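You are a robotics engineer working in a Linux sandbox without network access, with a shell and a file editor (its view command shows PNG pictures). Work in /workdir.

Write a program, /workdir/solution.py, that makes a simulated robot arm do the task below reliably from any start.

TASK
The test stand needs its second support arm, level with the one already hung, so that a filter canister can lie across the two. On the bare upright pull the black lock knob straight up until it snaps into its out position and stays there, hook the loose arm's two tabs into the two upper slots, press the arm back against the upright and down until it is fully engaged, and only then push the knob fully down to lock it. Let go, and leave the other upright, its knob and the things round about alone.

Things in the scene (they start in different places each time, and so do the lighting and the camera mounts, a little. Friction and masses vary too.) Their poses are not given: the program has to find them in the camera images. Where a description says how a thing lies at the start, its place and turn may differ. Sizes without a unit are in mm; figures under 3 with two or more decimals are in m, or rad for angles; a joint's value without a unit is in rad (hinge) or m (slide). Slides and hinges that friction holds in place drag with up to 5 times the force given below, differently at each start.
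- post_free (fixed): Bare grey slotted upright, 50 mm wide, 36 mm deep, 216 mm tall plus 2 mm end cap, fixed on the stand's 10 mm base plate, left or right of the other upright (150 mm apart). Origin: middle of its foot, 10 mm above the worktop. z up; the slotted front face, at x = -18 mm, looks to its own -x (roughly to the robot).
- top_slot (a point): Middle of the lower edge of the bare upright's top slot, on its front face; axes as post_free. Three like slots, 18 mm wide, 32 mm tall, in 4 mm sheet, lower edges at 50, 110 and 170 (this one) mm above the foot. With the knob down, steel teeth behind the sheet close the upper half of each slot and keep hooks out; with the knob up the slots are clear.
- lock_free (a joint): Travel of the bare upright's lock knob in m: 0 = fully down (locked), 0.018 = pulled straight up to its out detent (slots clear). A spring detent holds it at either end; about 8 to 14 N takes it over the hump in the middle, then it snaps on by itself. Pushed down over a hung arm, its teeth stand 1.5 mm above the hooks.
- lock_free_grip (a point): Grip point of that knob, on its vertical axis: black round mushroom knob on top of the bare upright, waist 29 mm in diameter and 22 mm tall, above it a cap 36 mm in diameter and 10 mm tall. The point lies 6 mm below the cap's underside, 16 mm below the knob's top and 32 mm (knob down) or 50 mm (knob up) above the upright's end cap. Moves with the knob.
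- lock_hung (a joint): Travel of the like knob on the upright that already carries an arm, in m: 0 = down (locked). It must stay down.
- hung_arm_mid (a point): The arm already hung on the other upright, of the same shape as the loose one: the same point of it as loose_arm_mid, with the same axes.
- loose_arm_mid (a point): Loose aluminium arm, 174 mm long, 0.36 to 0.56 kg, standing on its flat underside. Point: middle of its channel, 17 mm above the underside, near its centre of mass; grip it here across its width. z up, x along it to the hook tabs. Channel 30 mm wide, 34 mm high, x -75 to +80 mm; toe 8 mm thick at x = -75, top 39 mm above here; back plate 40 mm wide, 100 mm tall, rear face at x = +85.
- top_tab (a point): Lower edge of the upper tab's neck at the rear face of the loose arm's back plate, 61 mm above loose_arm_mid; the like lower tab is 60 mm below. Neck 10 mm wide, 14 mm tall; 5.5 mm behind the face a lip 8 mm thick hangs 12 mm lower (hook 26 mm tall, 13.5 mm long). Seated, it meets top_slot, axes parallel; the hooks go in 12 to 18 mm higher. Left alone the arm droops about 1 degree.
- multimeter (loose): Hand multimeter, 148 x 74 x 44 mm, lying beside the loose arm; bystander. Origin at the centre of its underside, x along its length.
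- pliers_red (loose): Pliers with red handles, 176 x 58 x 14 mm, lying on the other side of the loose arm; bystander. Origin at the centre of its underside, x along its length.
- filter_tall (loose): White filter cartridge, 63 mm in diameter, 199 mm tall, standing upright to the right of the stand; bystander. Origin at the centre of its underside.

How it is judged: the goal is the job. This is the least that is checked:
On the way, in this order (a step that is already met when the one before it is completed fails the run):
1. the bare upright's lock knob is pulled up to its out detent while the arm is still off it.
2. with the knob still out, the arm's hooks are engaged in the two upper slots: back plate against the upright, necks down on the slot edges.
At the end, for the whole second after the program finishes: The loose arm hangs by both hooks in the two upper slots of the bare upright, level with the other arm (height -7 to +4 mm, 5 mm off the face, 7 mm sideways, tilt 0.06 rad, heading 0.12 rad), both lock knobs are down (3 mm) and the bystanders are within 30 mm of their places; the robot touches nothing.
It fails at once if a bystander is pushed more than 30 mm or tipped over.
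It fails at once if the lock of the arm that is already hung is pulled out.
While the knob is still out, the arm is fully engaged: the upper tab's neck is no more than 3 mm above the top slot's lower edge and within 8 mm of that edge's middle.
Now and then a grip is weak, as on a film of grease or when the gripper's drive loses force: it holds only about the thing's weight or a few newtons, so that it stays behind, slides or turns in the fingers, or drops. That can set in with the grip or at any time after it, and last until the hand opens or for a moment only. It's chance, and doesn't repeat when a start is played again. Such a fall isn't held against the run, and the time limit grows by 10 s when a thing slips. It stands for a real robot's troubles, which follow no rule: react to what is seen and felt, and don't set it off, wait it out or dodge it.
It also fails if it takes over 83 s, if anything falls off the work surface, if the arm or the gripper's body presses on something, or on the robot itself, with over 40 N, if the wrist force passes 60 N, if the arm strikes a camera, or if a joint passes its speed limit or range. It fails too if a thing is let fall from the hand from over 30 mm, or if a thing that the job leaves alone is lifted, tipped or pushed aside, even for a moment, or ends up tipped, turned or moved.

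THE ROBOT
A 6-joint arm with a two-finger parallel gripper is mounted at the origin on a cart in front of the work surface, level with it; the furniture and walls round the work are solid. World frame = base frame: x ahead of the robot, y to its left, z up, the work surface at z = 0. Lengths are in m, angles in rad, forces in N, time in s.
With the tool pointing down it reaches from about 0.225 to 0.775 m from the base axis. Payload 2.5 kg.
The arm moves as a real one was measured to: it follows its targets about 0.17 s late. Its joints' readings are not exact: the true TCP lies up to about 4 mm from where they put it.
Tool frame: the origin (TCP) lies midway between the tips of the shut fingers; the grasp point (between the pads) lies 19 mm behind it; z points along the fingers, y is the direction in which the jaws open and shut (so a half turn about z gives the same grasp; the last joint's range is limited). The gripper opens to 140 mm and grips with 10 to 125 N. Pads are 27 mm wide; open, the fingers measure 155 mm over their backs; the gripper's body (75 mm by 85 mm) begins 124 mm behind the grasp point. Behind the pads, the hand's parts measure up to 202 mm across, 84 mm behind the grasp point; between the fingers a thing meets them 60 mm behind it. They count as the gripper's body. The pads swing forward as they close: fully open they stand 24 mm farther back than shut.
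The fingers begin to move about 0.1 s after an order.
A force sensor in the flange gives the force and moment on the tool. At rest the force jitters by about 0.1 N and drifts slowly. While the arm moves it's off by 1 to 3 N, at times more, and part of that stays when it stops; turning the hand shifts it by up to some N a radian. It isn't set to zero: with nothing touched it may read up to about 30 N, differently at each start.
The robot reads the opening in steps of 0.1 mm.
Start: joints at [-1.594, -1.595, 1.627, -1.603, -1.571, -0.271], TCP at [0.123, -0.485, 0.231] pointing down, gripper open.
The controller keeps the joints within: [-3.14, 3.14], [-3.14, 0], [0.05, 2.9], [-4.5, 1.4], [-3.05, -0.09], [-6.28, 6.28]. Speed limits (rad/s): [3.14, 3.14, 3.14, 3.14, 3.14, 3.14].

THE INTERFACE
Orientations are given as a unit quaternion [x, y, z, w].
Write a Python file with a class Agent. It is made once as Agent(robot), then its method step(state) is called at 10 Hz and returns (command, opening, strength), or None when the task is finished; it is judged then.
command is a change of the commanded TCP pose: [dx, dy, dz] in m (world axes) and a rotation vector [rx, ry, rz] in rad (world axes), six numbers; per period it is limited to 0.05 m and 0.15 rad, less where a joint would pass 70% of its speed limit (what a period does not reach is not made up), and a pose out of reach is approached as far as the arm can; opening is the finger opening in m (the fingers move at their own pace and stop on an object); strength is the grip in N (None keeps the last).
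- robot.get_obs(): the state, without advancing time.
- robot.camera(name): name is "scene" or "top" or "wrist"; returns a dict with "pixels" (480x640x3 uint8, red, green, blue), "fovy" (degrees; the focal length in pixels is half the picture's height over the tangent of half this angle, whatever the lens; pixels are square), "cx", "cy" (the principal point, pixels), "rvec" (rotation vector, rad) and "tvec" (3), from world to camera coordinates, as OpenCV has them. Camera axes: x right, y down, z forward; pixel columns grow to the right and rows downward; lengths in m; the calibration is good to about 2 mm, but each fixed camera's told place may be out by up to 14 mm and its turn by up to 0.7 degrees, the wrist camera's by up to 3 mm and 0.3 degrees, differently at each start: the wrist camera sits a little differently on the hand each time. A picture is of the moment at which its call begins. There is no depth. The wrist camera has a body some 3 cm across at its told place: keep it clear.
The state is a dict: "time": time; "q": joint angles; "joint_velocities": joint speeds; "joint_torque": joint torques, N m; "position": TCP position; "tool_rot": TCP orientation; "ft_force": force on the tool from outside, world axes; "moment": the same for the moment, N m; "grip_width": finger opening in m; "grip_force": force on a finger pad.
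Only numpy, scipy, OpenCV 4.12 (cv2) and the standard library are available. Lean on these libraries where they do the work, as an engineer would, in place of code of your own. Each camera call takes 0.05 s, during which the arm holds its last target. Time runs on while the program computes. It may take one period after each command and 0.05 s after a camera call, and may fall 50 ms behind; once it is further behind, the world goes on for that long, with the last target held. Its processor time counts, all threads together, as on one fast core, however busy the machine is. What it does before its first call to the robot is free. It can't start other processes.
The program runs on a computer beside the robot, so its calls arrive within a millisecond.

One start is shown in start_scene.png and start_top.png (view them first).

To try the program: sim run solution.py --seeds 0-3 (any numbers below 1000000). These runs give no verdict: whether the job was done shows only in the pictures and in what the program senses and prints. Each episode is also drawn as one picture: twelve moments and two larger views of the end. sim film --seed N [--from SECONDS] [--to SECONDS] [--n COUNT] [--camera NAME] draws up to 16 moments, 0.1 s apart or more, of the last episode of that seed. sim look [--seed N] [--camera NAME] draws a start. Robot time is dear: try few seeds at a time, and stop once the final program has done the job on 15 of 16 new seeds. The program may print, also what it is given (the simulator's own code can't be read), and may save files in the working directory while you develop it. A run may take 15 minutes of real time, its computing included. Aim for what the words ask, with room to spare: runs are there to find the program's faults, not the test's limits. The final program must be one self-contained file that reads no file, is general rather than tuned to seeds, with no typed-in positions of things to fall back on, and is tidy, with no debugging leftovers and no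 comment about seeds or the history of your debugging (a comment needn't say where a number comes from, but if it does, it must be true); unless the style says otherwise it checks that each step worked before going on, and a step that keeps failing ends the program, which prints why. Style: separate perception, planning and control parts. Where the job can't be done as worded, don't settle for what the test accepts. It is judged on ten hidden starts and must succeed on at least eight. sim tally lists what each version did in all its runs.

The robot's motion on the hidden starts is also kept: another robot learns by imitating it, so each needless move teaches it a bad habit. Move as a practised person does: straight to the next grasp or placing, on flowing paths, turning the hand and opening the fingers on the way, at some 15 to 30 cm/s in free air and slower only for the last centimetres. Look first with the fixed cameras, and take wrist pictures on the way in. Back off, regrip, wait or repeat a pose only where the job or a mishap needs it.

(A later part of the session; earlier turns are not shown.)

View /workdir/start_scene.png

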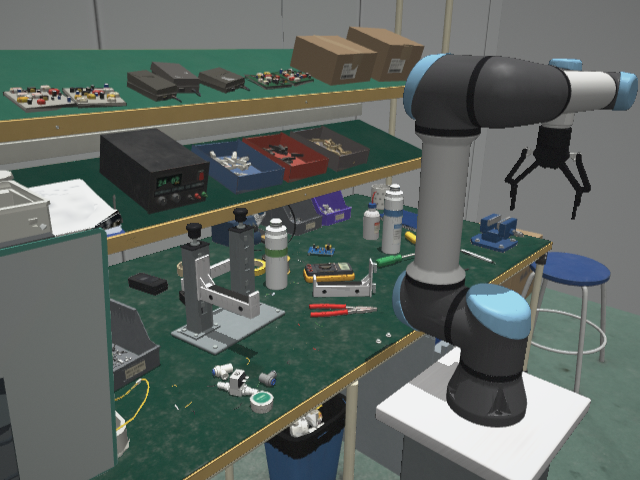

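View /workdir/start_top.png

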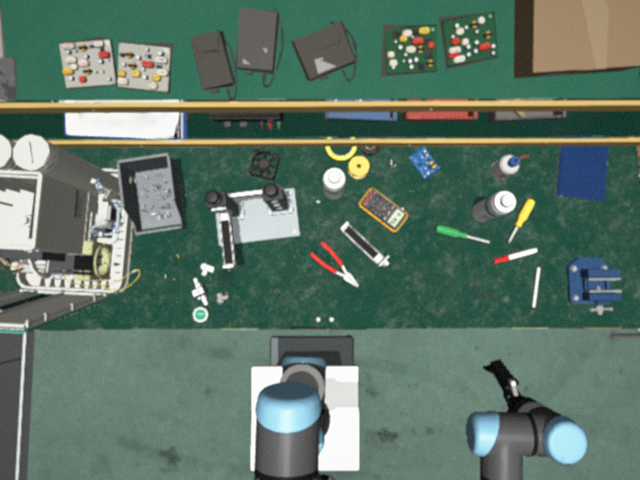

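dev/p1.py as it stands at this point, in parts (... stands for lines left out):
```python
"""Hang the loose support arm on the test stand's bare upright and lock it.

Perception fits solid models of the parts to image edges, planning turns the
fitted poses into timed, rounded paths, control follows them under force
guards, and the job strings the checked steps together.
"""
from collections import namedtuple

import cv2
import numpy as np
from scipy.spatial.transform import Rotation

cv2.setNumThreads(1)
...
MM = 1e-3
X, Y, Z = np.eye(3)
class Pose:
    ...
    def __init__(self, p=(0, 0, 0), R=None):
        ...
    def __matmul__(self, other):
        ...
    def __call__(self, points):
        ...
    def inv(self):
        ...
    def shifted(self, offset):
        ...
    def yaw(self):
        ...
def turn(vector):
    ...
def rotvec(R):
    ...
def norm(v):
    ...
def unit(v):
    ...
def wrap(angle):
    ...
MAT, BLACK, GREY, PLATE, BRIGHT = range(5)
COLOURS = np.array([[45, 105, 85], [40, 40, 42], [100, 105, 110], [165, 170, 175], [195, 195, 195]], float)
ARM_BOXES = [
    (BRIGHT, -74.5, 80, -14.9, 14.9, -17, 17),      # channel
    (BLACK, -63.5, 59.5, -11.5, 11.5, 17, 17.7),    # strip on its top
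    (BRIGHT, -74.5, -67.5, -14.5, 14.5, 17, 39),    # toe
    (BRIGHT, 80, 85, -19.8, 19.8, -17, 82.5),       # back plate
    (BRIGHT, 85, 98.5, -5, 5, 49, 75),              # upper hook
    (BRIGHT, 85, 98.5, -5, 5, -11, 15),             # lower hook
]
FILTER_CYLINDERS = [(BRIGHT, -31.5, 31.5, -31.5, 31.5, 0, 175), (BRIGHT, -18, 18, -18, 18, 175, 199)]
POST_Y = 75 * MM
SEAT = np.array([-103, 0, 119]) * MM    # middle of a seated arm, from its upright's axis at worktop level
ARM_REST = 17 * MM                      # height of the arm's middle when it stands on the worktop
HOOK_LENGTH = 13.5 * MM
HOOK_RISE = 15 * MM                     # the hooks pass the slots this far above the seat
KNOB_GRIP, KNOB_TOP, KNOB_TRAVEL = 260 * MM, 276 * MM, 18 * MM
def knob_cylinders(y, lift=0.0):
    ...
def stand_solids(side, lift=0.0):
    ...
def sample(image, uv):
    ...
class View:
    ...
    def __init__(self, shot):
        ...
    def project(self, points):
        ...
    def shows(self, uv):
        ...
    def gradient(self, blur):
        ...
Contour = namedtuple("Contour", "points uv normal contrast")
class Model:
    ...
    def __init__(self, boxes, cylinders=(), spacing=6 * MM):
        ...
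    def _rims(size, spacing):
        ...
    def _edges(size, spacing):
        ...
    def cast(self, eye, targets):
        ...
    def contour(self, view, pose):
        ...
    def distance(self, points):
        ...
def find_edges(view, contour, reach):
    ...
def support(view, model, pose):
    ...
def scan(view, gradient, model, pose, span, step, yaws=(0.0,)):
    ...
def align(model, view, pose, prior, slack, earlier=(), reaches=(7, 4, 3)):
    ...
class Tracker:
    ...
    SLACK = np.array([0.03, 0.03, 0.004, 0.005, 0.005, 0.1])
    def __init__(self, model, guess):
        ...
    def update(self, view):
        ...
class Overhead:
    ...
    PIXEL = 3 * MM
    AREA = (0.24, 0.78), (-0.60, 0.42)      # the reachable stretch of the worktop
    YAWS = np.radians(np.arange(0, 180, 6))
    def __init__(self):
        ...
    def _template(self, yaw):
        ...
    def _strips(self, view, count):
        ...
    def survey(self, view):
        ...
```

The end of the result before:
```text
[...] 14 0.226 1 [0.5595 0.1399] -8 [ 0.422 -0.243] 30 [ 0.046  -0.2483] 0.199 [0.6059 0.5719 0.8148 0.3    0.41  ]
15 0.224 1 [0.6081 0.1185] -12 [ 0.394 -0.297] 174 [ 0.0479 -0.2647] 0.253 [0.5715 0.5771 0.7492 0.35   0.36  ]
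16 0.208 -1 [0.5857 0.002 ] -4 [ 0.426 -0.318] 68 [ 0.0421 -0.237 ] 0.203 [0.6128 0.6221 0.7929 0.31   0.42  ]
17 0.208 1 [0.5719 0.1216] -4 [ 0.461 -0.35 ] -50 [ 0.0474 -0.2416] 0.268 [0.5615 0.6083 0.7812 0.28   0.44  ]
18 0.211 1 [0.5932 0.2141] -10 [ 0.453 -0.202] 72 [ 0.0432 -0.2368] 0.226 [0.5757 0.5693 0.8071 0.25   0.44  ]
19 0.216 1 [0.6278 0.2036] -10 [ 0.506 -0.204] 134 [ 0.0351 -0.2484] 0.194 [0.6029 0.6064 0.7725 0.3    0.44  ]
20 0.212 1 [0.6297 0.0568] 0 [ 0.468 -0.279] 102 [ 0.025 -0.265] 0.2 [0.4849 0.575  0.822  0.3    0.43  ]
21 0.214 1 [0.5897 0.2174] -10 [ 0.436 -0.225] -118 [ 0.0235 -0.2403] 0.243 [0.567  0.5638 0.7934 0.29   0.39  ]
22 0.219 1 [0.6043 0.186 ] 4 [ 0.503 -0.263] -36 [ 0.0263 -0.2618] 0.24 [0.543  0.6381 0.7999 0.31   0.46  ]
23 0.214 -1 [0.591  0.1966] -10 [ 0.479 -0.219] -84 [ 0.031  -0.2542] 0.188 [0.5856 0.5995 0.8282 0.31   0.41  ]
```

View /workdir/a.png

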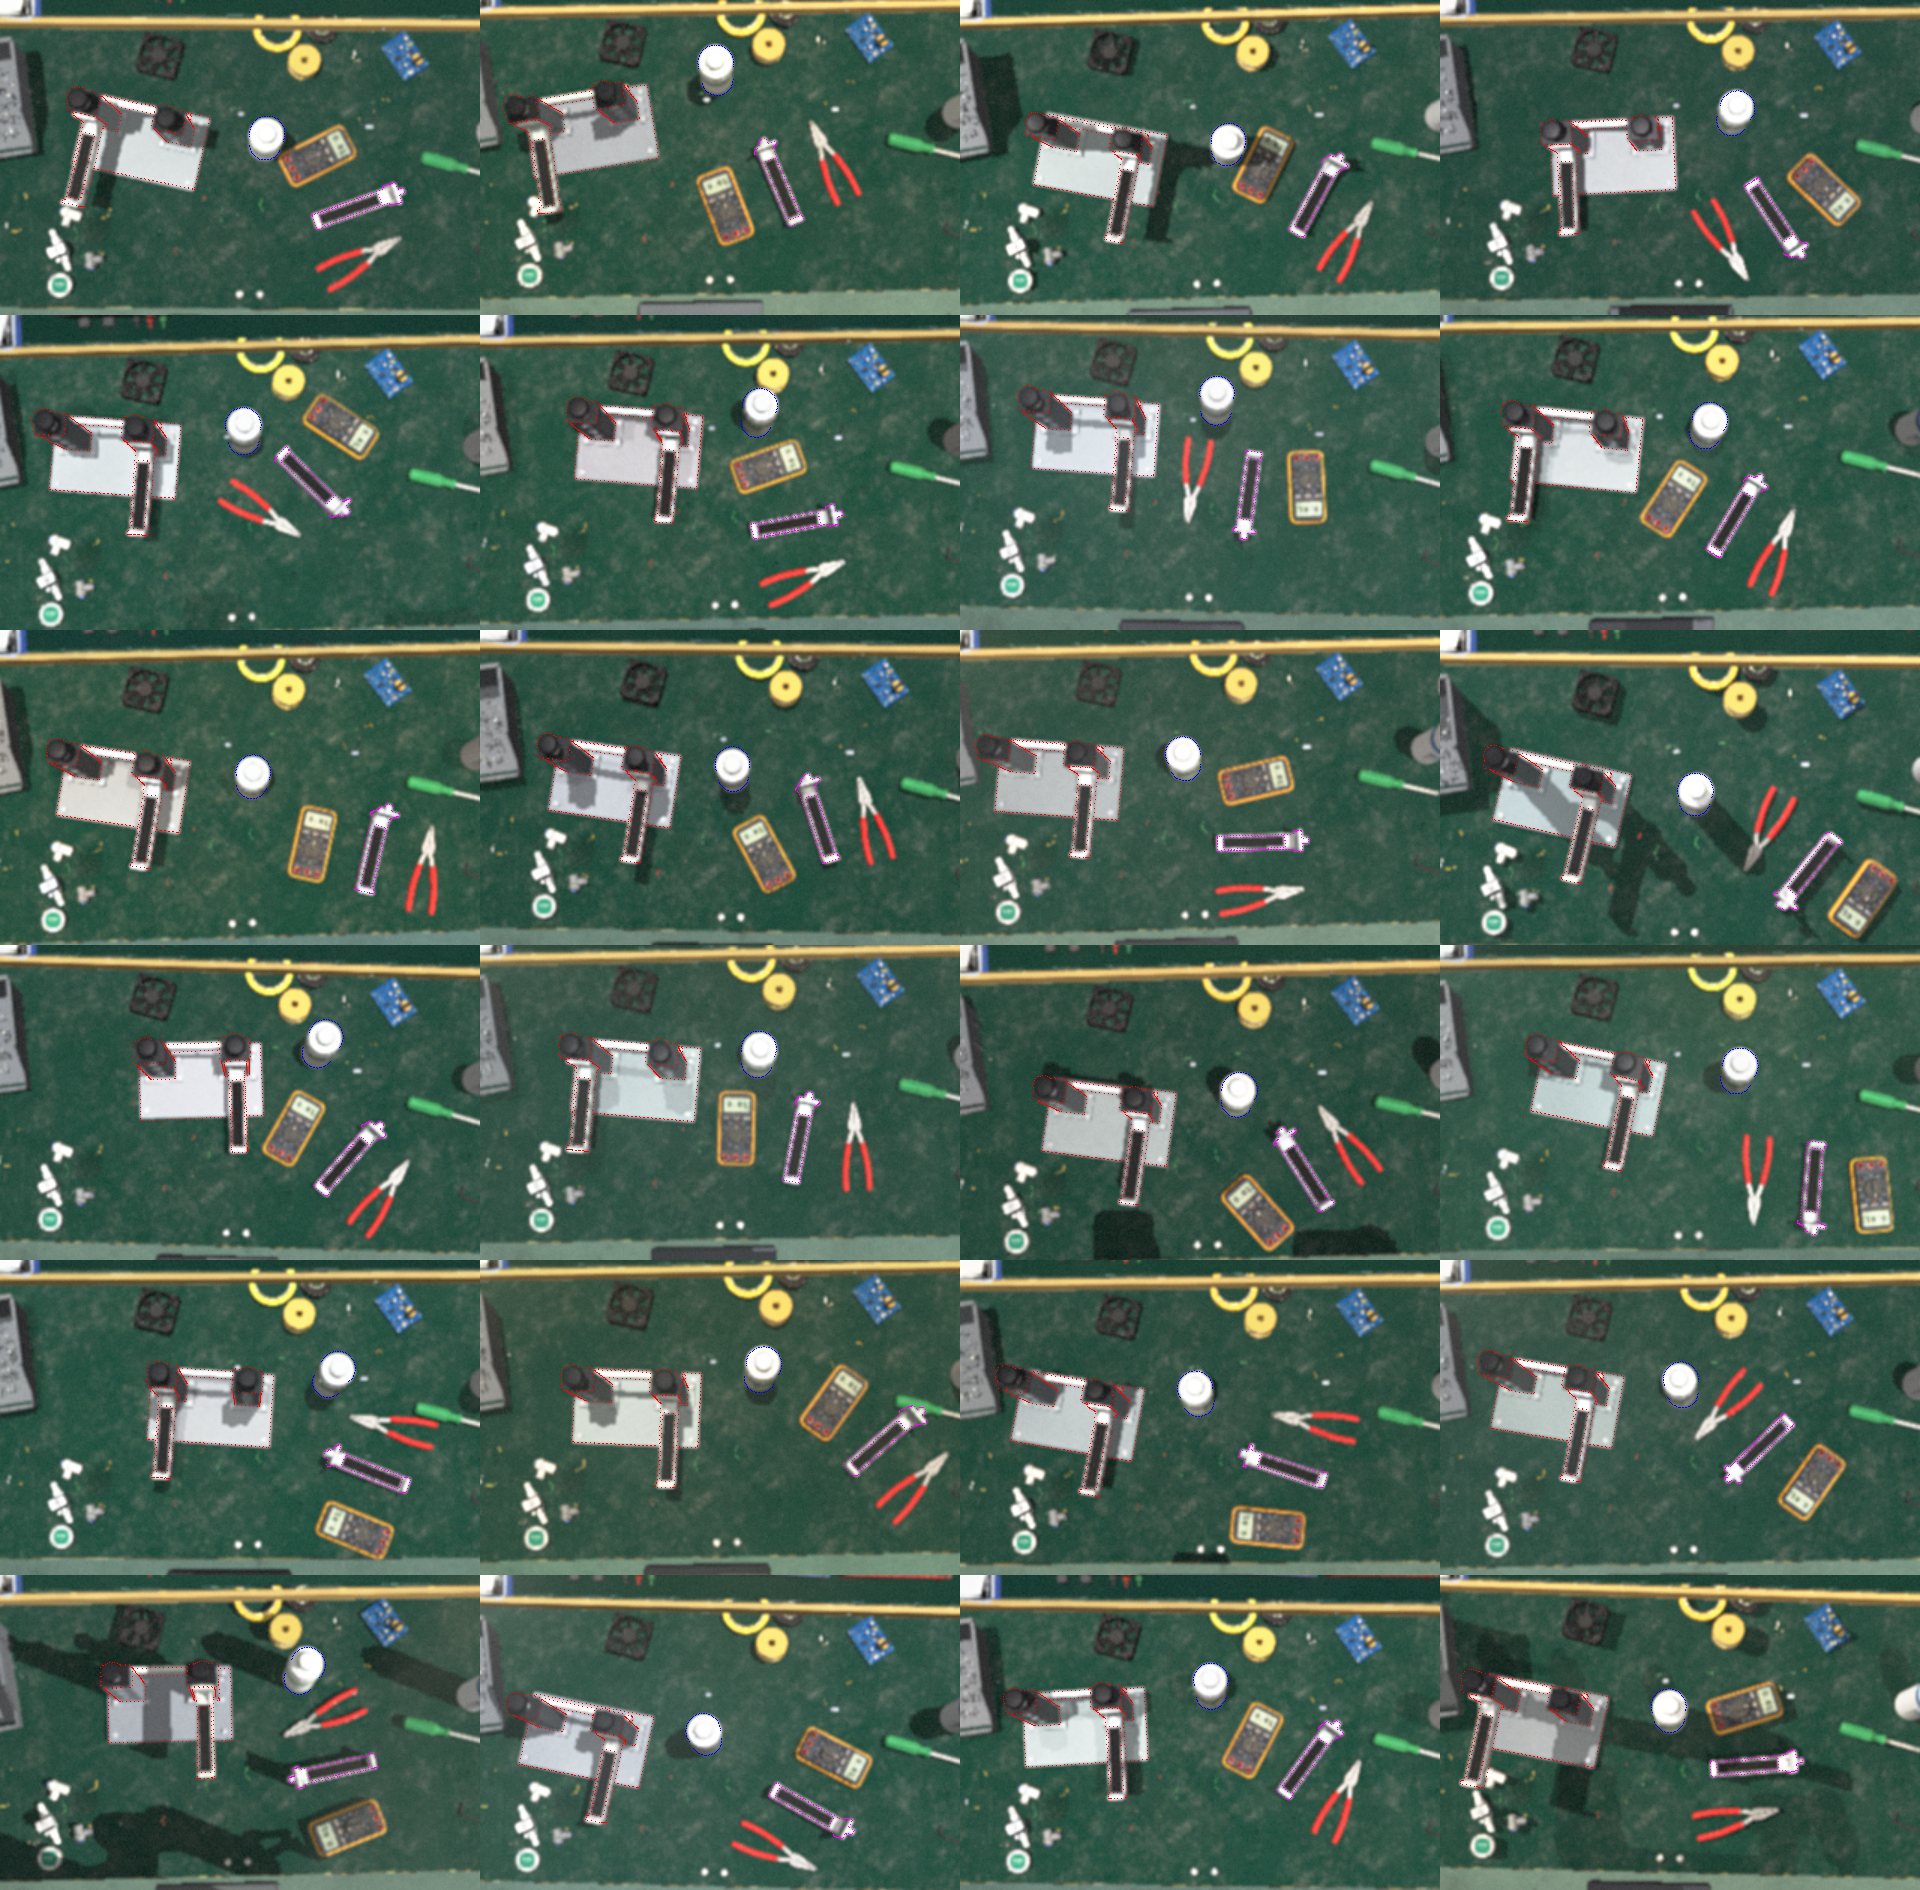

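```bash
cd /workdir/dev; sed -i '/self.dbg = /d' p1.py; cat > p2.py <<'E'


# ------------------------------------------------------------------ planning

PERIOD = 0.1
CRUISE, NEAR, CREEP = 0.28, 0.10, 0.015     # m/s
ACCELERATION = 0.6                          # m/s^2
TURN_RATE = 1.3                             # rad/s
WRIST_RANGE = 6.0                           # of the last joint, with a margin

DOWN = turn(np.pi * Y)      # tool pointing down, its camera on the -x side of the part it faces
ARM_GRASP = Pose([0, 0, -9 * MM], DOWN)
HAND_POINTS = MM * np.array([(x, side * y, z) for side in (1, -1) for x, y, z in (
    (13, 42, 0), (-13, 42, 0), (0, 60, -50), (18, 85, -100), (-18, 85, -100),
    (42, 42, -143), (-42, 42, -143), (91, 15, -208))])

Leg = namedtuple("Leg", "to speed blend", defaults=(CRUISE, 0.0))


class Path:
    """Timed path along straight legs with rounded corners.

    The hand turns to `R` on the way, between `hold[0]` after the start and `hold[1]` before the end,
    by `spin` about the vertical (the short way round if not given).
    """

    def __init__(self, start, legs, R=None, spin=None, hold=(0.0, 0.0), end_speed=0.0):
        self.start = start
        self.end = Pose(legs[-1].to, start.R if R is None else R)
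        self.spin = heading_change(start.R, self.end.R) if spin is None else spin
        self.tilt = rotvec(turn(-self.spin * Z) @ self.end.R @ start.R.T)
        self.points, limits = self._round(start.p, legs)
        self.along = np.r_[0, np.cumsum(norm(np.diff(self.points, axis=0)))]
        self.length = self.along[-1]
        window = min(hold[0], 0.3 * self.length), max(self.length - hold[1], 0.6 * self.length)
        turning = (self.along >= window[0]) & (self.along <= window[1])
        needed = 1.25 * np.hypot(self.spin, norm(self.tilt)) / TURN_RATE
        while True:
            self.times = self._time(limits, end_speed)
            self.turn_times = np.interp(window, self.along, self.times)
            if np.ptp(self.turn_times) >= needed:
                break
            limits[turning] = np.minimum(limits[turning], 0.92 * limits[turning].max())
        self.duration = self.times[-1]

    @staticmethod
    def _round(start, legs):
        corners = np.array([start] + [leg.to for leg in legs])
        lengths = norm(np.diff(corners, axis=0))
        directions = unit(np.diff(corners, axis=0))
        points, limits, taken = [start[None]], [[legs[0].speed]], 0.0
        for i, leg in enumerate(legs):
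            last = i == len(legs) - 1
            cut = 0.0 if last else min(leg.blend, lengths[i] - taken, lengths[i + 1] * 0.6)
            straight = lengths[i] - taken - cut
            if straight > 1e-6 or last:
                t = np.linspace(taken, taken + straight, int(straight / (2 * MM)) + 4)[1:, None]
                points.append(corners[i] + t * directions[i])
                limits.append(np.full(len(t), leg.speed))
            if cut > 0:
                t = np.linspace(0, 1, int(cut / MM) + 4)[1:, None]
                points.append(corners[i + 1] + cut * (t ** 2 * directions[i + 1] - (1 - t) ** 2 * directions[i]))
                limits.append(leg.speed + t[:, 0] * (legs[i + 1].speed - leg.speed))
            taken = cut
        return np.concatenate(points), np.concatenate(limits)

    def _time(self, limits, end_speed):
        steps = np.maximum(np.diff(self.along), 1e-9)
        bend = norm(np.diff(unit(np.diff(self.points, axis=0)), axis=0)) / steps[1:]
        square = np.minimum(limits ** 2, np.r_[0, ACCELERATION / (bend + 1e-9), end_speed ** 2])
        gain = 2 * ACCELERATION * self.along
        square = np.minimum.accumulate(square - gain) + gain
        square = np.minimum.accumulate((square + gain)[::-1])[::-1] - gain
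        speed = np.sqrt(np.maximum(square, 1e-8))
        return np.r_[0, np.cumsum(2 * steps / (speed[1:] + speed[:-1]))]

    def left(self, time):
        return self.length - np.interp(time, self.times, self.along)

    def at(self, time):
        u = np.clip((time - self.turn_times[0]) / max(np.ptp(self.turn_times), 1e-6), 0, 1)
        edge = min(u, 1 - u)
        eased = edge ** 2 / 0.32 if edge < 0.2 else (edge - 0.1) / 0.8
        share = eased if u < 0.5 else 1 - eased
        return Pose([np.interp(time, self.times, axis) for axis in self.points.T],
                    turn(share * self.spin * Z) @ turn(share * self.tilt) @ self.start.R)


def heading_change(R_from, R_to):
    """Turn about the vertical contained in the rotation from one orientation to another."""
    quaternion = Rotation.from_matrix(R_to @ R_from.T).as_quat()
    return wrap(2 * np.arctan2(quaternion[2], quaternion[3]))


def spin_within_range(start, goal, wrist_angle):
    """The shorter turn about the vertical that keeps the last joint in range."""
    spin = heading_change(start.R, goal.R)
    swing = wrap(np.arctan2(goal.p[1], goal.p[0]) - np.arctan2(start.p[1], start.p[0]))
    wrist_angle += swing - spin
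    return spin + 2 * np.pi * np.sign(wrist_angle) if abs(wrist_angle) > WRIST_RANGE else spin


class Planner:
    """Routes between the hand's stations, clear of the stand and the filter."""

    MARGIN = 22 * MM

    def __init__(self, stand, side, canister):
        self.stand, self.side, self.canister = stand, side, canister

    @property
    def post(self):
        return self.stand.pose @ Pose(self.side * POST_Y * Y)

    def knob_pose(self, tip_height):
        return self.post @ Pose(tip_height * Z, DOWN)

    def entry_pose(self, held, gap):
        """Hand pose that puts the hooks level with the slots and the back plate `gap` off the upright."""
        return self.post @ Pose(SEAT + HOOK_RISE * Z - gap * X) @ held.inv()

    def clearance(self, path, body, skip):
        """Least distance of tool-frame points from the obstacles, leaving out `skip` at the two ends."""
        times = np.interp(np.linspace(skip[0], path.length - skip[1], 24), path.along, path.times)
        points = np.concatenate([path.at(time)(body) for time in times])
        beside = np.maximum(norm(points[:, :2] - self.canister[:2]) - 36 * MM, 0)
        above = np.maximum(points[:, 2] - 199 * MM, 0)
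        return min(np.hypot(beside, above).min(), self.stand.model.distance(self.stand.pose.inv()(points)))

    def first_clear(self, paths, body, skip):
        best = -1.0, None
        for path in paths:
            clearance = self.clearance(path, body, skip)
            if clearance > best[0]:
                best = clearance, path
            if clearance >= self.MARGIN:
                break
        print('  route clearance %.0f len %.2f dur %.1f' % (best[0] / MM, best[1].length, best[1].duration))  # DBG
        return best[1]

    def to_knob(self, start, goal):
        """In from the front and above, so that the wrist camera sees the whole stand."""
        ahead = self.post.R @ X
        legs = [Leg(goal.p - 0.035 * ahead + 0.035 * Z, CRUISE, 0.03), Leg(goal.p, NEAR)]
        if norm(goal.p - start.p) > 0.25:
            legs = [Leg(goal.p - 0.13 * ahead + 0.06 * Z, CRUISE, 0.15), legs[0]._replace(speed=0.18), legs[1]]
        return Path(start, legs, goal.R, hold=(0.0, 0.15))

    def to_arm(self, start, exit_leg, goal, wrist_angle):
        """Out by `exit_leg`, over whatever is in the way and down onto the arm."""
        spin = spin_within_range(start, goal, wrist_angle)
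        back = -goal.R @ Z
        paths = (Path(start, [exit_leg, Leg(goal.p + height * back, CRUISE, 0.7 * height),
                              Leg(goal.p + 0.025 * back, 0.2), Leg(goal.p, 0.08)],
                      goal.R, spin, hold=(0.04, 0.09)) for height in (0.14, 0.19, 0.24, 0.29))
        return self.first_clear(paths, HAND_POINTS, (0.07, 0.0))

    def carry(self, start, goal, held, wrist_angle):
        """Lift the arm, take it across as low as is safe and bring it square up to the slots."""
        spin = spin_within_range(start, goal, wrist_angle)
        ahead = self.post.R @ X
        front = goal.p - 0.03 * ahead
        toward = unit((front - start.p) * (1, 1, 0))

        def route(rise, bulge):
            level = goal.p[2] + rise
            legs = [Leg(np.r_[start.p[:2], level], CRUISE, 0.55 * (level - start.p[2]))]
            if bulge:
                legs.append(Leg(np.r_[(start.p + front)[:2] / 2, level] - bulge * ahead, CRUISE, 0.12))
            if rise > 0.02:
                legs.append(Leg(front + rise * Z - 0.03 * toward, CRUISE, 0.05))
            legs += [Leg(front, 0.2 if rise > 0.02 else CRUISE, 0.05), Leg(goal.p, 0.06)]
            return Path(start, legs, goal.R, spin, hold=(0.06, 0.07), end_speed=CREEP)

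        options = (0, 0), (0, 0.05), (0.04, 0), (0.07, 0), (0.07, 0.05), (0.11, 0), (0.14, 0)
        body = np.r_[HAND_POINTS, held(ARM_OUTLINE)]
        return self.first_clear((route(*option) for option in options), body, (0.03, 0.05))

    def onto_knob(self, start, goal):
        """Up off the hung arm, over the knob and down to its top."""
        level = goal.p[2] + 0.03
        legs = [Leg(np.r_[start.p[:2], level], CRUISE, 0.06), Leg(np.r_[goal.p[:2], level], 0.2, 0.03),
                Leg(goal.p, NEAR)]
        return Path(start, legs, goal.R, hold=(0.05, 0.02), end_speed=2 * CREEP)


ARM_OUTLINE = MM * np.array([(x, y, -17) for x in (-75, -35, 5, 45, 85) for y in (-18, 18)]
                            + [(-75, 0, 39), (85, 20, 83), (85, -20, 83), (98, 0, 62), (98, 0, -11)])


# ------------------------------------------------------------------- control

class Hand:
    """Keeps the commanded pose and turns motions into commands; each motion is a generator."""

    def __init__(self, robot):
        self.robot = robot
        self.state = robot.get_obs()
        self.target = self.pose
        self.opening, self.strength = self.width, 30.0
        self.zero = self.state["ft_force"].copy()
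        self.recent = deque(maxlen=3)

    def sense(self, state):
        self.state = state
        self.recent.append(state["ft_force"])

    @property
    def pose(self):
        return Pose(self.state["position"], Rotation.from_quat(self.state["tool_rot"]).as_matrix())

    @property
    def width(self):
        return self.state["grip_width"]

    @property
    def wrist_angle(self):
        return self.state["q"][5]

    @property
    def force(self):
        return self.state["ft_force"] - self.zero

    def tare(self):
        self.zero = np.mean(self.recent, axis=0)

    def look(self):
        """A wrist picture, and the hand's pose at that moment."""
        self.state = self.robot.get_obs()
        pose, half = self.pose, self.width / 2
        view = View(self.robot.camera("wrist"))
        setback = 24 * MM * (half / 0.07) ** 2
        view.fingertips = view.project(pose([[13.5 * MM, side * half, -setback] for side in (1, -1)]))
        return view, pose

    def command(self, pose):
        change = np.r_[pose.p - self.target.p, rotvec(pose.R @ self.target.R.T)]
        self.target = pose
        return change, self.opening, self.strength

    def nudge(self, offset):
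        return self.command(self.target.shifted(offset))

    def wait(self, periods):
        for _ in range(periods):
            yield self.command(self.target)

    def follow(self, path, goal=None, events=(), watch=None):
        """Follow a path, bending it smoothly towards `goal()` as that estimate improves.

        Each event (distance, action) fires once that little of the path is left; `watch` is called every period.
        """
        events = sorted(events, key=lambda event: -event[0])
        wanted, eased, applied = np.zeros((3, 6))
        time = 0.0
        while time < path.duration or norm(wanted - applied) > 0.3 * MM or events:
            if watch:
                watch()
            if events and path.left(time) <= events[0][0] + 1e-9:
                events.pop(0)[1]()
            if goal:
                end = goal()
                wanted = np.r_[end.p - path.end.p, rotvec(end.R @ path.end.R.T)]
            eased = eased + 0.55 * (wanted - eased)
            applied = applied + 0.7 * (eased - applied)
            time += PERIOD
            pose = path.at(time)
            yield self.command(Pose(pose.p + applied[:3], turn(applied[3:]) @ pose.R))

    def move(self, offset, speed=NEAR):
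        yield from self.follow(Path(self.target, [Leg(self.target.p + offset, speed)]))

    def grip(self, strength, give=False):
        """Close until the fingers stop; with `give`, the hand yields sideways to centre on a fixed thing."""
        self.opening, self.strength = 0.0, strength
        across = self.target.R @ Y
        widths = deque([self.width], maxlen=2)
        for count in range(15):
            push = self.force @ across if give else 0.0
            yield self.nudge(across * np.clip(push - np.clip(push, -3, 3), -15, 15) * 0.04 * MM)
            widths.append(self.width)
            if count >= 2 and np.ptp(widths) < 0.4 * MM and abs(push) < 8:
                break

    def release(self, opening):
        """Open, and hold still until the fingers are off the thing."""
        self.opening = opening
        free = min(self.width + 8 * MM, opening - MM)
        for _ in range(8):
            yield self.command(self.target)
            if self.width > free:
                break

    def feel(self, direction, distance, speed, limit, watch=None, sideways=None):
        """Advance until the opposing force reaches `limit`; False if it does not within `distance`."""
        start = self.target.p
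        while -self.force @ direction < limit:
            if (self.pose.p - start) @ direction > distance:
                return False
            if watch:
                watch()
            yield self.nudge(direction * speed * PERIOD + (sideways() if sideways else 0))
        yield self.nudge(direction * ((self.pose.p - self.target.p) @ direction))
        return True
E
cat > p3.py <<'E'


# ----------------------------------------------------------------------- job

class Failure(Exception):
    """The job cannot be finished."""


class Job:
    HELD_SLACK = np.array([0.002, 0.003, 0.001, 0.005, 0.005, 0.03])

    def __init__(self, robot):
        self.overhead = Overhead()
        self.arm_model = Model(ARM_BOXES, spacing=3 * MM)
        self.robot = robot
        self.hand = Hand(robot)

    def run(self):
        hand = self.hand
        stand, side, arm, canister = self.overhead.survey(View(self.robot.camera("top")))
        self.stand = Tracker(Model(*stand_solids(side)), stand)
        plan = self.plan = Planner(self.stand, side, canister.p)

        def see(tr):
            def f():
                import time; t = time.process_time()
                v = hand.look()[0]
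                tr.update(v)
                print('%.1f see' % hand.state['time'], len(tr.matches), tr.pose.p * 1000, np.degrees(rotvec(turn(-tr.pose.yaw*Z)@tr.pose.R))[:2], np.degrees(tr.pose.yaw), 'sup %.2f' % support(v, tr.model, tr.pose), 'cpu %.3f' % (time.process_time() - t))
            return f
        def opening(w): return lambda: setattr(hand, 'opening', w)
        goal = lambda: plan.knob_pose(KNOB_GRIP - 19 * MM)
        yield from hand.follow(plan.to_knob(hand.target, goal()), goal, [(0.19, see(self.stand)), (0.11, see(self.stand)), (0.1, opening(0.07)), (0.04, see(self.stand))])
        yield from hand.wait(1)
        hand.tare(); self.tag = 'grip'
        yield from hand.grip(30, give=True)
        self.tag = 'pull'
        yield from hand.move(18 * MM * Z, 0.04)
        yield from hand.wait(2)
        yield from hand.release(0.065)
        self.tag = ''
        self.stand.model = Model(*stand_solids(side, KNOB_TRAVEL))
        shift = (self.stand.pose.p - stand.p) * (1, 1, 0)
        plan.canister = plan.canister + shift
        self.arm = Tracker(self.arm_model, arm.shifted(shift))
        goal = lambda: self.arm.pose @ ARM_GRASP
        path = plan.to_arm(hand.target, Leg(hand.target.p + plan.post.R @ [-0.07, 0, 0.035], CRUISE, 0.06), goal(), hand.wrist_angle)
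        yield from hand.follow(path, goal, [(path.length - .07, hand.look), (path.length - .12, hand.look), (0.16, see(self.arm)), (0.09, see(self.arm)), (0.03, see(self.arm))])
        yield from hand.wait(1)
        hand.tare(); self.tag = 'grip2'
        yield from hand.grip(100)
        self.tag = ''
        self.held = hand.pose.inv() @ self.arm.pose
        def inhand():
            v, p = hand.look()
            q = align(self.arm_model, v, p @ self.held, p @ self.held, self.HELD_SLACK, reaches=(9, 5, 3))[0]
            self.held = p.inv() @ q
            d = ARM_GRASP @ self.held
            print('%.1f held' % hand.state['time'], d.p * 1000, np.degrees(rotvec(d.R)), 'hook', d([.098,0,.062])*1000, 'sup %.2f' % support(v, self.arm_model, q))
        inhand()
        goal = lambda: plan.entry_pose(self.held, HOOK_LENGTH + 4 * MM)
        path = plan.carry(hand.target, goal(), self.held, hand.wrist_angle)
        yield from hand.follow(path, goal, [(path.length - .04, inhand), (path.length / 2, inhand), (.06, inhand)])
        ahead = plan.post.R @ X
        self.tag = 'in'
        yield hand.nudge(ahead * CREEP * PERIOD)
        yield hand.nudge(ahead * CREEP * PERIOD)
        hand.tare()
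        print((yield from hand.feel(ahead, 0.022, CREEP, 6)))
        yield from hand.wait(3)
        inhand()
        self.tag = 'down'
        print((yield from hand.feel(-Z, 0.022, CREEP, 10)))
        yield from hand.wait(3)
        inhand()
        yield from hand.release(0.06)
        self.tag = ''
        goal = plan.knob_pose(KNOB_TOP + KNOB_TRAVEL + 5 * MM)
        path = plan.onto_knob(hand.target, goal)
        yield from hand.follow(path, None, [(path.length - .06, hand.look), (path.length - .12, hand.look), (path.length - .13, opening(0))])
        self.tag = 'push'
        hand.tare()
        print((yield from hand.feel(-Z, 0.028, CREEP, 20)))
        yield from hand.wait(2)
        self.tag = ''
        hand.opening = .07
        yield from hand.move(plan.post.R @ [-0.06, 0, 0.05], 0.2)
        yield from hand.wait(2)
        hand.look()


class Agent:
    def __init__(self, robot):
        self.job = Job(robot)
        self.commands = self.job.run()

    def step(self, state):
        self.job.hand.sense(state)
        try:
            return next(self.commands, None)
        except Failure as failure:
            print(f"Stopped: {failure}")
            return None
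E
cat > wrapdev.py <<'E'


import pickle, time as _t
np.set_printoptions(precision=1, suppress=True, linewidth=200)
_Agent = Agent
class _Rec:
    def __init__(s, r): s.r = r; s.pics = []
    def get_obs(s): return s.r.get_obs()
    def camera(s, n):
        st = s.r.get_obs(); c = s.r.camera(n); s.pics.append(dict(c, name=n, st=st)); return c
class Agent(_Agent):
    def __init__(s, r):
        s.rec = _Rec(r); s.log = []; super().__init__(s.rec)
    def step(s, st):
        h = s.job.hand; s.log.append(dict(st, target=h.target.p.copy(), zero=h.zero.copy(), opening=h.opening))
        tag = getattr(s.job, 'tag', '')
        if tag and VERBOSE:
            P = s.job.plan.post
            print('   %.2f %s' % (st['time'], tag), 'pos', P.inv()(st['position']) * 1000, 'tgt', P.inv()(h.target.p) * 1000, 'F', (st['ft_force'] - h.zero) @ P.R, 'M', st['moment'] @ P.R*10, 'w %.1f gf %.0f' % (st['grip_width'] * 1000, st['grip_force']))
        out = super().step(st)
        if out is None:
            for n in ('scene', 'top'): s.rec.camera(n)
            name = '/workdir/data/run_%d.pkl' % (_t.time_ns() % 10**12)
            pickle.dump((s.rec.pics, s.log), open(name, 'wb')); print(name)
        return out
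E
sed -i 's/^from collections import namedtuple/from collections import deque, namedtuple/' p1.py
cat > mk.sh <<'E'
cd /workdir/dev; cat p1.py p2.py p3.py > full.py; grep -v '# DBG' full.py > ../solution.py
(cat full.py; echo "VERBOSE=${1:-0}"; cat wrapdev.py) > devrun.py
E
sh mk.sh 1; cd ..; sim run dev/devrun.py --seeds 0
```

```text
seed 0: ran (22.6 s, 0.2 s of it while the program computed)
  peaks (forces smoothed over 0.04 s; joint_speed as a share of its limit): {'wrist_N': 36.0, 'joint_speed': 0.55}
  printed:
    2.9 see 1 [619.5 157.3   0.9] [ 0.2 -0.5] -12.153832080259608 sup 0.93 cpu 0.046
    3.2 see 2 [618.9 157.    1.1] [ 0.1 -0.5] -12.18229850805422 sup 0.90 cpu 0.038
    3.8 see 3 [618.3 156.9   1.2] [ 0.  -0.3] -12.17300891107523 sup 0.89 cpu 0.053
       4.40 grip pos [ -0.6  -0.  241.4] tgt [ -0.  -0. 241.] F [-1.2 -0.  -0.4] M [ 0.6 -2.2  0.5] w 70.0 gf 0
       4.50 grip pos [ -0.2  -0.  241.1] tgt [ -0.  -0. 241.] F [-0.4  0.  -0.2] M [ 0.6 -2.2  0.6] w 47.6 gf 0
       4.60 grip pos [ -0.1   0.  241.2] tgt [ -0.  -0. 241.] F [-1.8  0.   2.1] M [0.3 1.9 0.6] w 34.4 gf 32
       4.70 grip pos [ -0.1   0.  241.2] tgt [ -0.  -0. 241.] F [-2.4  0.1  2.5] M [0.  2.6 0.6] w 34.4 gf 32
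       4.80 pull pos [ -0.1   0.  241.3] tgt [  0.   -0.  243.5] F [-0.9  0.1 -2.4] M [ 0.6 -1.1  0.6] w 34.4 gf 31
       4.90 pull pos [ -0.3  -0.  241.8] tgt [  0.    0.  247.5] F [  3.8   1.  -15.6] M [  4.  -16.    0.7] w 34.4 gf 30
       5.00 pull pos [ -0.2  -0.  244.6] tgt [  0.    0.  251.5] F [ 1.1  0.4 -9.2] M [ 2.5 -7.8  0.6] w 34.4 gf 31
       5.10 pull pos [ -0.2  -0.  248.6] tgt [  0.1   0.  255.5] F [-0.6  0.1 -6.1] M [ 1.4 -3.5  0.6] w 34.4 gf 31
       5.20 pull pos [ -0.1   0.  252.7] tgt [  0.1   0.  258.5] F [-1.5 -0.6 -3.1] M [0.6 0.1 0.8] w 34.4 gf 31
       5.30 pull pos [ -0.1   0.  256.2] tgt [  0.1   0.  259. ] F [-1.6  0.2 -0.4] M [0.  3.1 0.7] w 34.4 gf 32
       5.40 pull pos [ -0.    0.  258.2] tgt [  0.1   0.  259. ] F [-3.   0.3  1.7] M [-0.6  5.   0.6] w 34.4 gf 32
       5.50 pull pos [  0.   0. 259.] tgt [  0.1   0.  259. ] F [-3.2 -0.5  3.4] M [-0.9  6.1  0.7] w 34.4 gf 32
       5.60 pull pos [  0.    0.  259.3] tgt [  0.1   0.  259. ] F [-2.4 -0.8  3.2] M [-0.4  4.3  0.7] w 34.4 gf 32
       5.70 pull pos [  0.1   0.  259. ] tgt [  0.1   0.  259. ] F [-0.6  0.  -0.6] M [ 0.5 -2.4  0.7] w 56.8 gf 0
      route clearance 26 len 0.57 dur 2.9
    7.7 see 1 [ 460.9 -254.6   18.3] [-0.  0.] -70.15849536552173 sup 1.00 cpu 0.036
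    8.1 see 2 [ 460.8 -255.    17.8] [-0.  -0.1] -70.24576179971605 sup 1.00 cpu 0.019
    8.4 see 3 [ 460.7 -254.8   18.8] [-0.  -0.2] -70.24790411343902 sup 0.97 cpu 0.026
       9.15 grip2 pos [ -67.2 -360.7    9.4] tgt [ -67.1 -360.7    9.1] F [ 0.4 -0.1  0.5] M [-1.4 -1.5  0.6] w 65.0 gf 0
       9.25 grip2 pos [ -67.1 -360.7    9.2] tgt [ -67.1 -360.7    9.1] F [ 0.2 -0.   0.8] M [-1.3 -1.5  0.4] w 42.7 gf 0
       9.35 grip2 pos [ -66.8 -360.9    9.7] tgt [ -67.1 -360.7    9.1] F [-0.7  1.5  9. ] M [3.2 4.5 0.3] w 25.9 gf 99
       9.45 grip2 pos [ -66.8 -360.9    9.7] tgt [ -67.1 -360.7    9.1] F [-0.8  1.6  9. ] M [2.3 4.2 0.2] w 25.9 gf 98
    9.4 held [ 0.2  0.1 -0.7] [-0. -0.  0.] hook [98.2  0.1 61.3] sup 0.82
      route clearance 36 len 0.49 dur 2.6
    9.9 held [ 0.2  0.1 -0.8] [-0.  -0.1  0. ] hook [98.1  0.2 61.3] sup 0.84
    10.8 held [ 0.3  0.1 -1. ] [ 0.  -0.2  0. ] hook [98.1  0.2 61.3] sup 0.85
    11.6 held [ 0.5  0.2 -1.2] [ 0.  -0.2  0.1] hook [98.2  0.3 61.2] sup 0.87
       12.35 in pos [-124.    -0.4  125.8] tgt [-119.5   -0.2  126.2] F [ 4.7  4.2 -4.5] M [ 0.8 -2.5  0.6] w 25.9 gf 98
       12.45 in pos [-121.3   -0.3  125.8] tgt [-118.    -0.2  126.2] F [ 4.1  3.6 -4.6] M [ 0.7 -2.3  0.7] w 25.9 gf 98
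       12.55 in pos [-119.4   -0.2  125.8] tgt [-116.5   -0.2  126.2] F [ 0.4 -0.1  0.2] M [ 0.6 -2.3  0.8] w 25.9 gf 98
       12.65 in pos [-117.8   -0.2  125.8] tgt [-115.    -0.2  126.2] F [ 0.4 -0.1 -0. ] M [ 0.7 -2.1  0.6] w 25.9 gf 98
       12.75 in pos [-116.2   -0.2  125.8] tgt [-113.5   -0.2  126.2] F [-0.3 -0.4  0.2] M [ 0.6 -2.1  0.6] w 25.9 gf 98
       12.85 in pos [-114.7   -0.2  125.8] tgt [-112.    -0.2  126.2] F [ 0.1 -0.3 -0. ] M [ 0.6 -2.1  0.6] w 25.9 gf 98
       12.95 in pos [-113.2   -0.2  125.8] tgt [-110.5   -0.2  126.2] F [ 0.2 -0.9 -0.1] M [ 0.5 -2.2  0.6] w 25.9 gf 98
       13.05 in pos [-111.7   -0.2  125.8] tgt [-109.    -0.2  126.2] F [ 0.6 -0.7 -0. ] M [ 0.7 -2.3  0.6] w 25.9 gf 98
       13.15 in pos [-110.2   -0.2  125.8] tgt [-107.5   -0.2  126.2] F [ 0.8 -0.5 -0.2] M [ 0.7 -2.2  0.6] w 25.9 gf 98
       13.25 in pos [-108.7   -0.2  125.8] tgt [-106.    -0.2  126.2] F [-0.  -0.7 -0.2] M [ 0.5 -2.   0.6] w 25.9 gf 98
       13.35 in pos [-107.2   -0.2  125.8] tgt [-104.5   -0.2  126.2] F [-0.2 -0.9  0.2] M [ 0.4 -1.7  0.7] w 25.9 gf 98
       13.45 in pos [-105.7   -0.2  125.8] tgt [-103.    -0.2  126.2] F [-1.1 -0.2  0.3] M [ 0.7 -1.6  0.4] w 25.9 gf 98
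       13.55 in pos [-104.2   -0.2  125.8] tgt [-101.5   -0.2  126.2] F [-0.6 -0.1 -0.3] M [ 0.7 -1.8  0.4] w 25.9 gf 98
       13.65 in pos [-103.3   -0.2  125.5] tgt [-100.    -0.2  126.2] F [-9.5 -1.2  1.4] M [-1.2 24.5  0.9] w 25.9 gf 98
       13.75 in pos [-103.2   -0.2  125.2] tgt [-103.3   -0.2  126.2] F [-14.6  -1.4   2.8] M [-1.3 40.4  0.2] w 25.9 gf 98
    True
       13.85 in pos [-103.5   -0.1  125.3] tgt [-103.3   -0.2  126.2] F [-5.5 -0.1 -1.2] M [ 1.8 13.3  0.9] w 25.9 gf 98
       13.95 in pos [-103.6   -0.1  125.5] tgt [-103.3   -0.2  126.2] F [-3.  -0.2 -0.5] M [1.  4.8 0.8] w 25.9 gf 98
       14.05 in pos [-103.7   -0.2  125.7] tgt [-103.3   -0.2  126.2] F [-1.9 -0.1 -0.4] M [1.  1.7 0.7] w 25.9 gf 98
    14.1 held [ 0.4  0.2 -1.2] [ 0.  -0.3  0.1] hook [98.1  0.5 61.3] sup 0.90
       14.20 down pos [-103.7   -0.2  125.6] tgt [-103.3   -0.2  124.7] F [-1.  -0.2  0.2] M [0.8 0.5 0.8] w 25.9 gf 98
       14.30 down pos [-103.7   -0.2  124.8] tgt [-103.3   -0.2  123.2] F [-1.1 -0.2  0.4] M [0.6 0.6 0.7] w 25.9 gf 98
       14.40 down pos [-103.7   -0.2  123.5] tgt [-103.3   -0.2  121.7] F [-0.3 -0.9  0.1] M [0.4 0.2 0.8] w 25.9 gf 98
       14.50 down pos [-103.7   -0.2  122.1] tgt [-103.3   -0.2  120.2] F [-0.6 -0.3  0.6] M [0.5 0.  0.8] w 25.9 gf 98
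       14.60 down pos [-103.7   -0.2  120.6] tgt [-103.3   -0.2  118.7] F [-0.5 -0.4  0.4] M [ 0.6 -0.2  0.8] w 25.9 gf 98
       14.70 down pos [-103.7   -0.2  119.1] tgt [-103.3   -0.2  117.2] F [-0.3 -0.6  0.1] M [ 0.6 -0.2  0.8] w 25.9 gf 98
       14.80 down pos [-103.7   -0.2  117.6] tgt [-103.3   -0.2  115.7] F [-0.4 -0.7  0.1] M [ 0.6 -0.2  0.7] w 25.9 gf 98
       14.90 down pos [-103.7   -0.2  116.1] tgt [-103.3   -0.2  114.2] F [-0.5 -0.9  0.3] M [ 0.6 -0.1  0.7] w 25.9 gf 98
       15.00 down pos [-103.7   -0.2  114.6] tgt [-103.3   -0.2  112.7] F [-0.6 -0.6  0. ] M [ 0.8 -0.2  0.7] w 25.9 gf 98
       15.10 down pos [-103.7   -0.2  113.1] tgt [-103.3   -0.2  111.2] F [-0.4 -0.1  0.8] M [ 0.4 -0.   0.7] w 25.9 gf 98
       15.20 down pos [-103.7   -0.2  111.6] tgt [-103.3   -0.2  109.7] F [-0.1 -1.3  3.3] M [ 0.3 -3.7  0.8] w 25.9 gf 98
       15.30 down pos [-103.7   -0.2  110.6] tgt [-103.3   -0.2  108.2] F [-9.1 -2.1 14.2] M [-3.8 21.6 -0.1] w 25.9 gf 99
       15.40 down pos [-103.8   -0.2  109.8] tgt [-103.3   -0.2  110.6] F [-14.   -2.8  20.1] M [-6.2 32.5 -0.7] w 25.9 gf 100
    True
       15.50 down pos [-103.8   -0.2  110.2] tgt [-103.3   -0.2  110.6] F [-9.9 -2.5 12.9] M [-4.2 22.4 -0.2] w 25.9 gf 100
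       15.60 down pos [-103.8   -0.2  110.5] tgt [-103.3   -0.2  110.6] F [-7.9 -2.5 10.7] M [-2.9 17.4 -0.1] w 25.9 gf 99
       15.70 down pos [-103.7   -0.1  110.6] tgt [-103.3   -0.2  110.6] F [-7.  -1.6  9.8] M [-2.1 14.5  0.5] w 25.9 gf 99
    15.7 held [ 0.2  0.4 -0.7] [ 0.  -0.4  0.3] hook [97.8  0.8 62. ] sup 0.93
       15.85 down pos [-103.7   -0.1  110.6] tgt [-103.3   -0.2  110.6] F [-6.6 -1.3  9.5] M [-1.8 14.1  0.4] w 25.9 gf 99
       15.95 down pos [-103.4   -0.2  110.6] tgt [-103.3   -0.2  110.6] F [ 0.5 -0.1  4.7] M [ 0.6 -2.5  0.6] w 48.2 gf 0
       18.05 push pos [ -0.4  -0.  303.1] tgt [ -0.   -0.  297.5] F [ 0.4 -0.5  0. ] M [ 0.5 -2.5  0.6] w 0.0 gf 0
       18.15 push pos [ -0.2  -0.  299.4] tgt [ -0.  -0. 296.] F [ 0.2 -0.6 -0.4] M [ 0.7 -2.5  0.6] w 0.0 gf 0
       18.25 push pos [ -0.    0.  297.2] tgt [ -0.   -0.  294.5] F [-0.7 -1.4 -0.3] M [ 0.5 -2.2  0.5] w 0.0 gf 0
       18.35 push pos [ -0.   -0.  295.5] tgt [ -0.  -0. 293.] F [ 0.3 -1.4 -0.4] M [ 0.3 -2.5  0.6] w 0.0 gf 0
       18.45 push pos [ -0.   -0.  293.9] tgt [ -0.   -0.  291.5] F [-0.2 -1.4  0.2] M [ 0.4 -2.4  0.7] w 0.0 gf 0
       18.55 push pos [  0.    0.  293.2] tgt [ -0.  -0. 290.] F [-3.  -1.4 11.6] M [-1.5  9.3  0.8] w 0.0 gf 5
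       18.65 push pos [ -0.    0.  291.7] tgt [ -0.1  -0.  288.5] F [-1.9 -0.7  6.3] M [-0.7  4.5  0.8] w 0.0 gf 3
       18.75 push pos [ -0.    0.  289.9] tgt [ -0.1  -0.  287. ] F [-1.5 -1.1  4.5] M [-0.3  2.5  0.7] w 0.0 gf 2
       18.85 push pos [ -0.    0.  288.3] tgt [ -0.1  -0.  285.5] F [-0.8 -1.   3.2] M [0.  0.9 0.6] w 0.0 gf 2
       18.95 push pos [ -0.1   0.  286.6] tgt [ -0.1  -0.  284. ] F [ 0.1 -0.9  1.7] M [ 0.2 -0.5  0.6] w 0.0 gf 1
       19.05 push pos [ -0.1   0.  285. ] tgt [ -0.1  -0.  282.5] F [ 0.8 -1.3  0.9] M [ 0.3 -1.7  0.8] w 0.0 gf 1
       19.15 push pos [ -0.1  -0.  283.4] tgt [ -0.1  -0.  281. ] F [ 0.7 -0.8 -0.1] M [ 0.6 -2.5  0.7] w 0.0 gf 0
       19.25 push pos [ -0.1  -0.  281.9] tgt [ -0.1  -0.  279.5] F [-0.1 -0.3  0. ] M [ 0.6 -2.5  0.6] w 0.0 gf 0
       19.35 push pos [ -0.1  -0.  280.4] tgt [ -0.1  -0.  278. ] F [-0.3 -0.9 -0.8] M [ 0.4 -2.3  0.7] w 0.0 gf 0
       19.45 push pos [ -0.1  -0.  278.9] tgt [ -0.1  -0.  276.5] F [-0.4 -0.6 -0.1] M [ 0.5 -2.5  0.8] w 0.0 gf 0
       19.55 push pos [ -0.1  -0.  277.4] tgt [ -0.1  -0.  275. ] F [ 0.2 -0.4 -0.4] M [ 0.6 -2.6  0.7] w 0.0 gf 0
       19.65 push pos [ -0.1  -0.  275.9] tgt [ -0.1  -0.  273.5] F [0.2 0.  0.5] M [ 0.6 -2.4  0.7] w 0.0 gf 0
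       19.75 push pos [ -0.    0.  275.3] tgt [ -0.1  -0.  272. ] F [-5.  -1.3 17.9] M [-2.4 16.2  0.6] w 0.0 gf 9
       19.85 push pos [  0.   0. 275.] tgt [ -0.1  -0.  270.5] F [-9.1 -2.1 31.1] M [-5.3 30.7  0.5] w 0.0 gf 15
       19.95 push pos [  0.    0.1 275. ] tgt [ -0.1  -0.  275. ] F [-9.5 -2.4 32.8] M [-6.  31.6  0.5] w 0.0 gf 16
    True
       20.05 push pos [ -0.1   0.  275.3] tgt [ -0.1  -0.  275. ] F [-4.1 -1.2 13.3] M [-2.3 12.5  0.7] w 0.0 gf 7
       20.15 push pos [ -0.1   0.  275.4] tgt [ -0.1  -0.  275. ] F [-2.  -0.8  8.2] M [-1.   6.9  0.6] w 0.0 gf 4
    /workdir/data/run_868853291237.pkl
seed 0 drawn, picture: /workdir/pics/film_28_0.png
1 run
```

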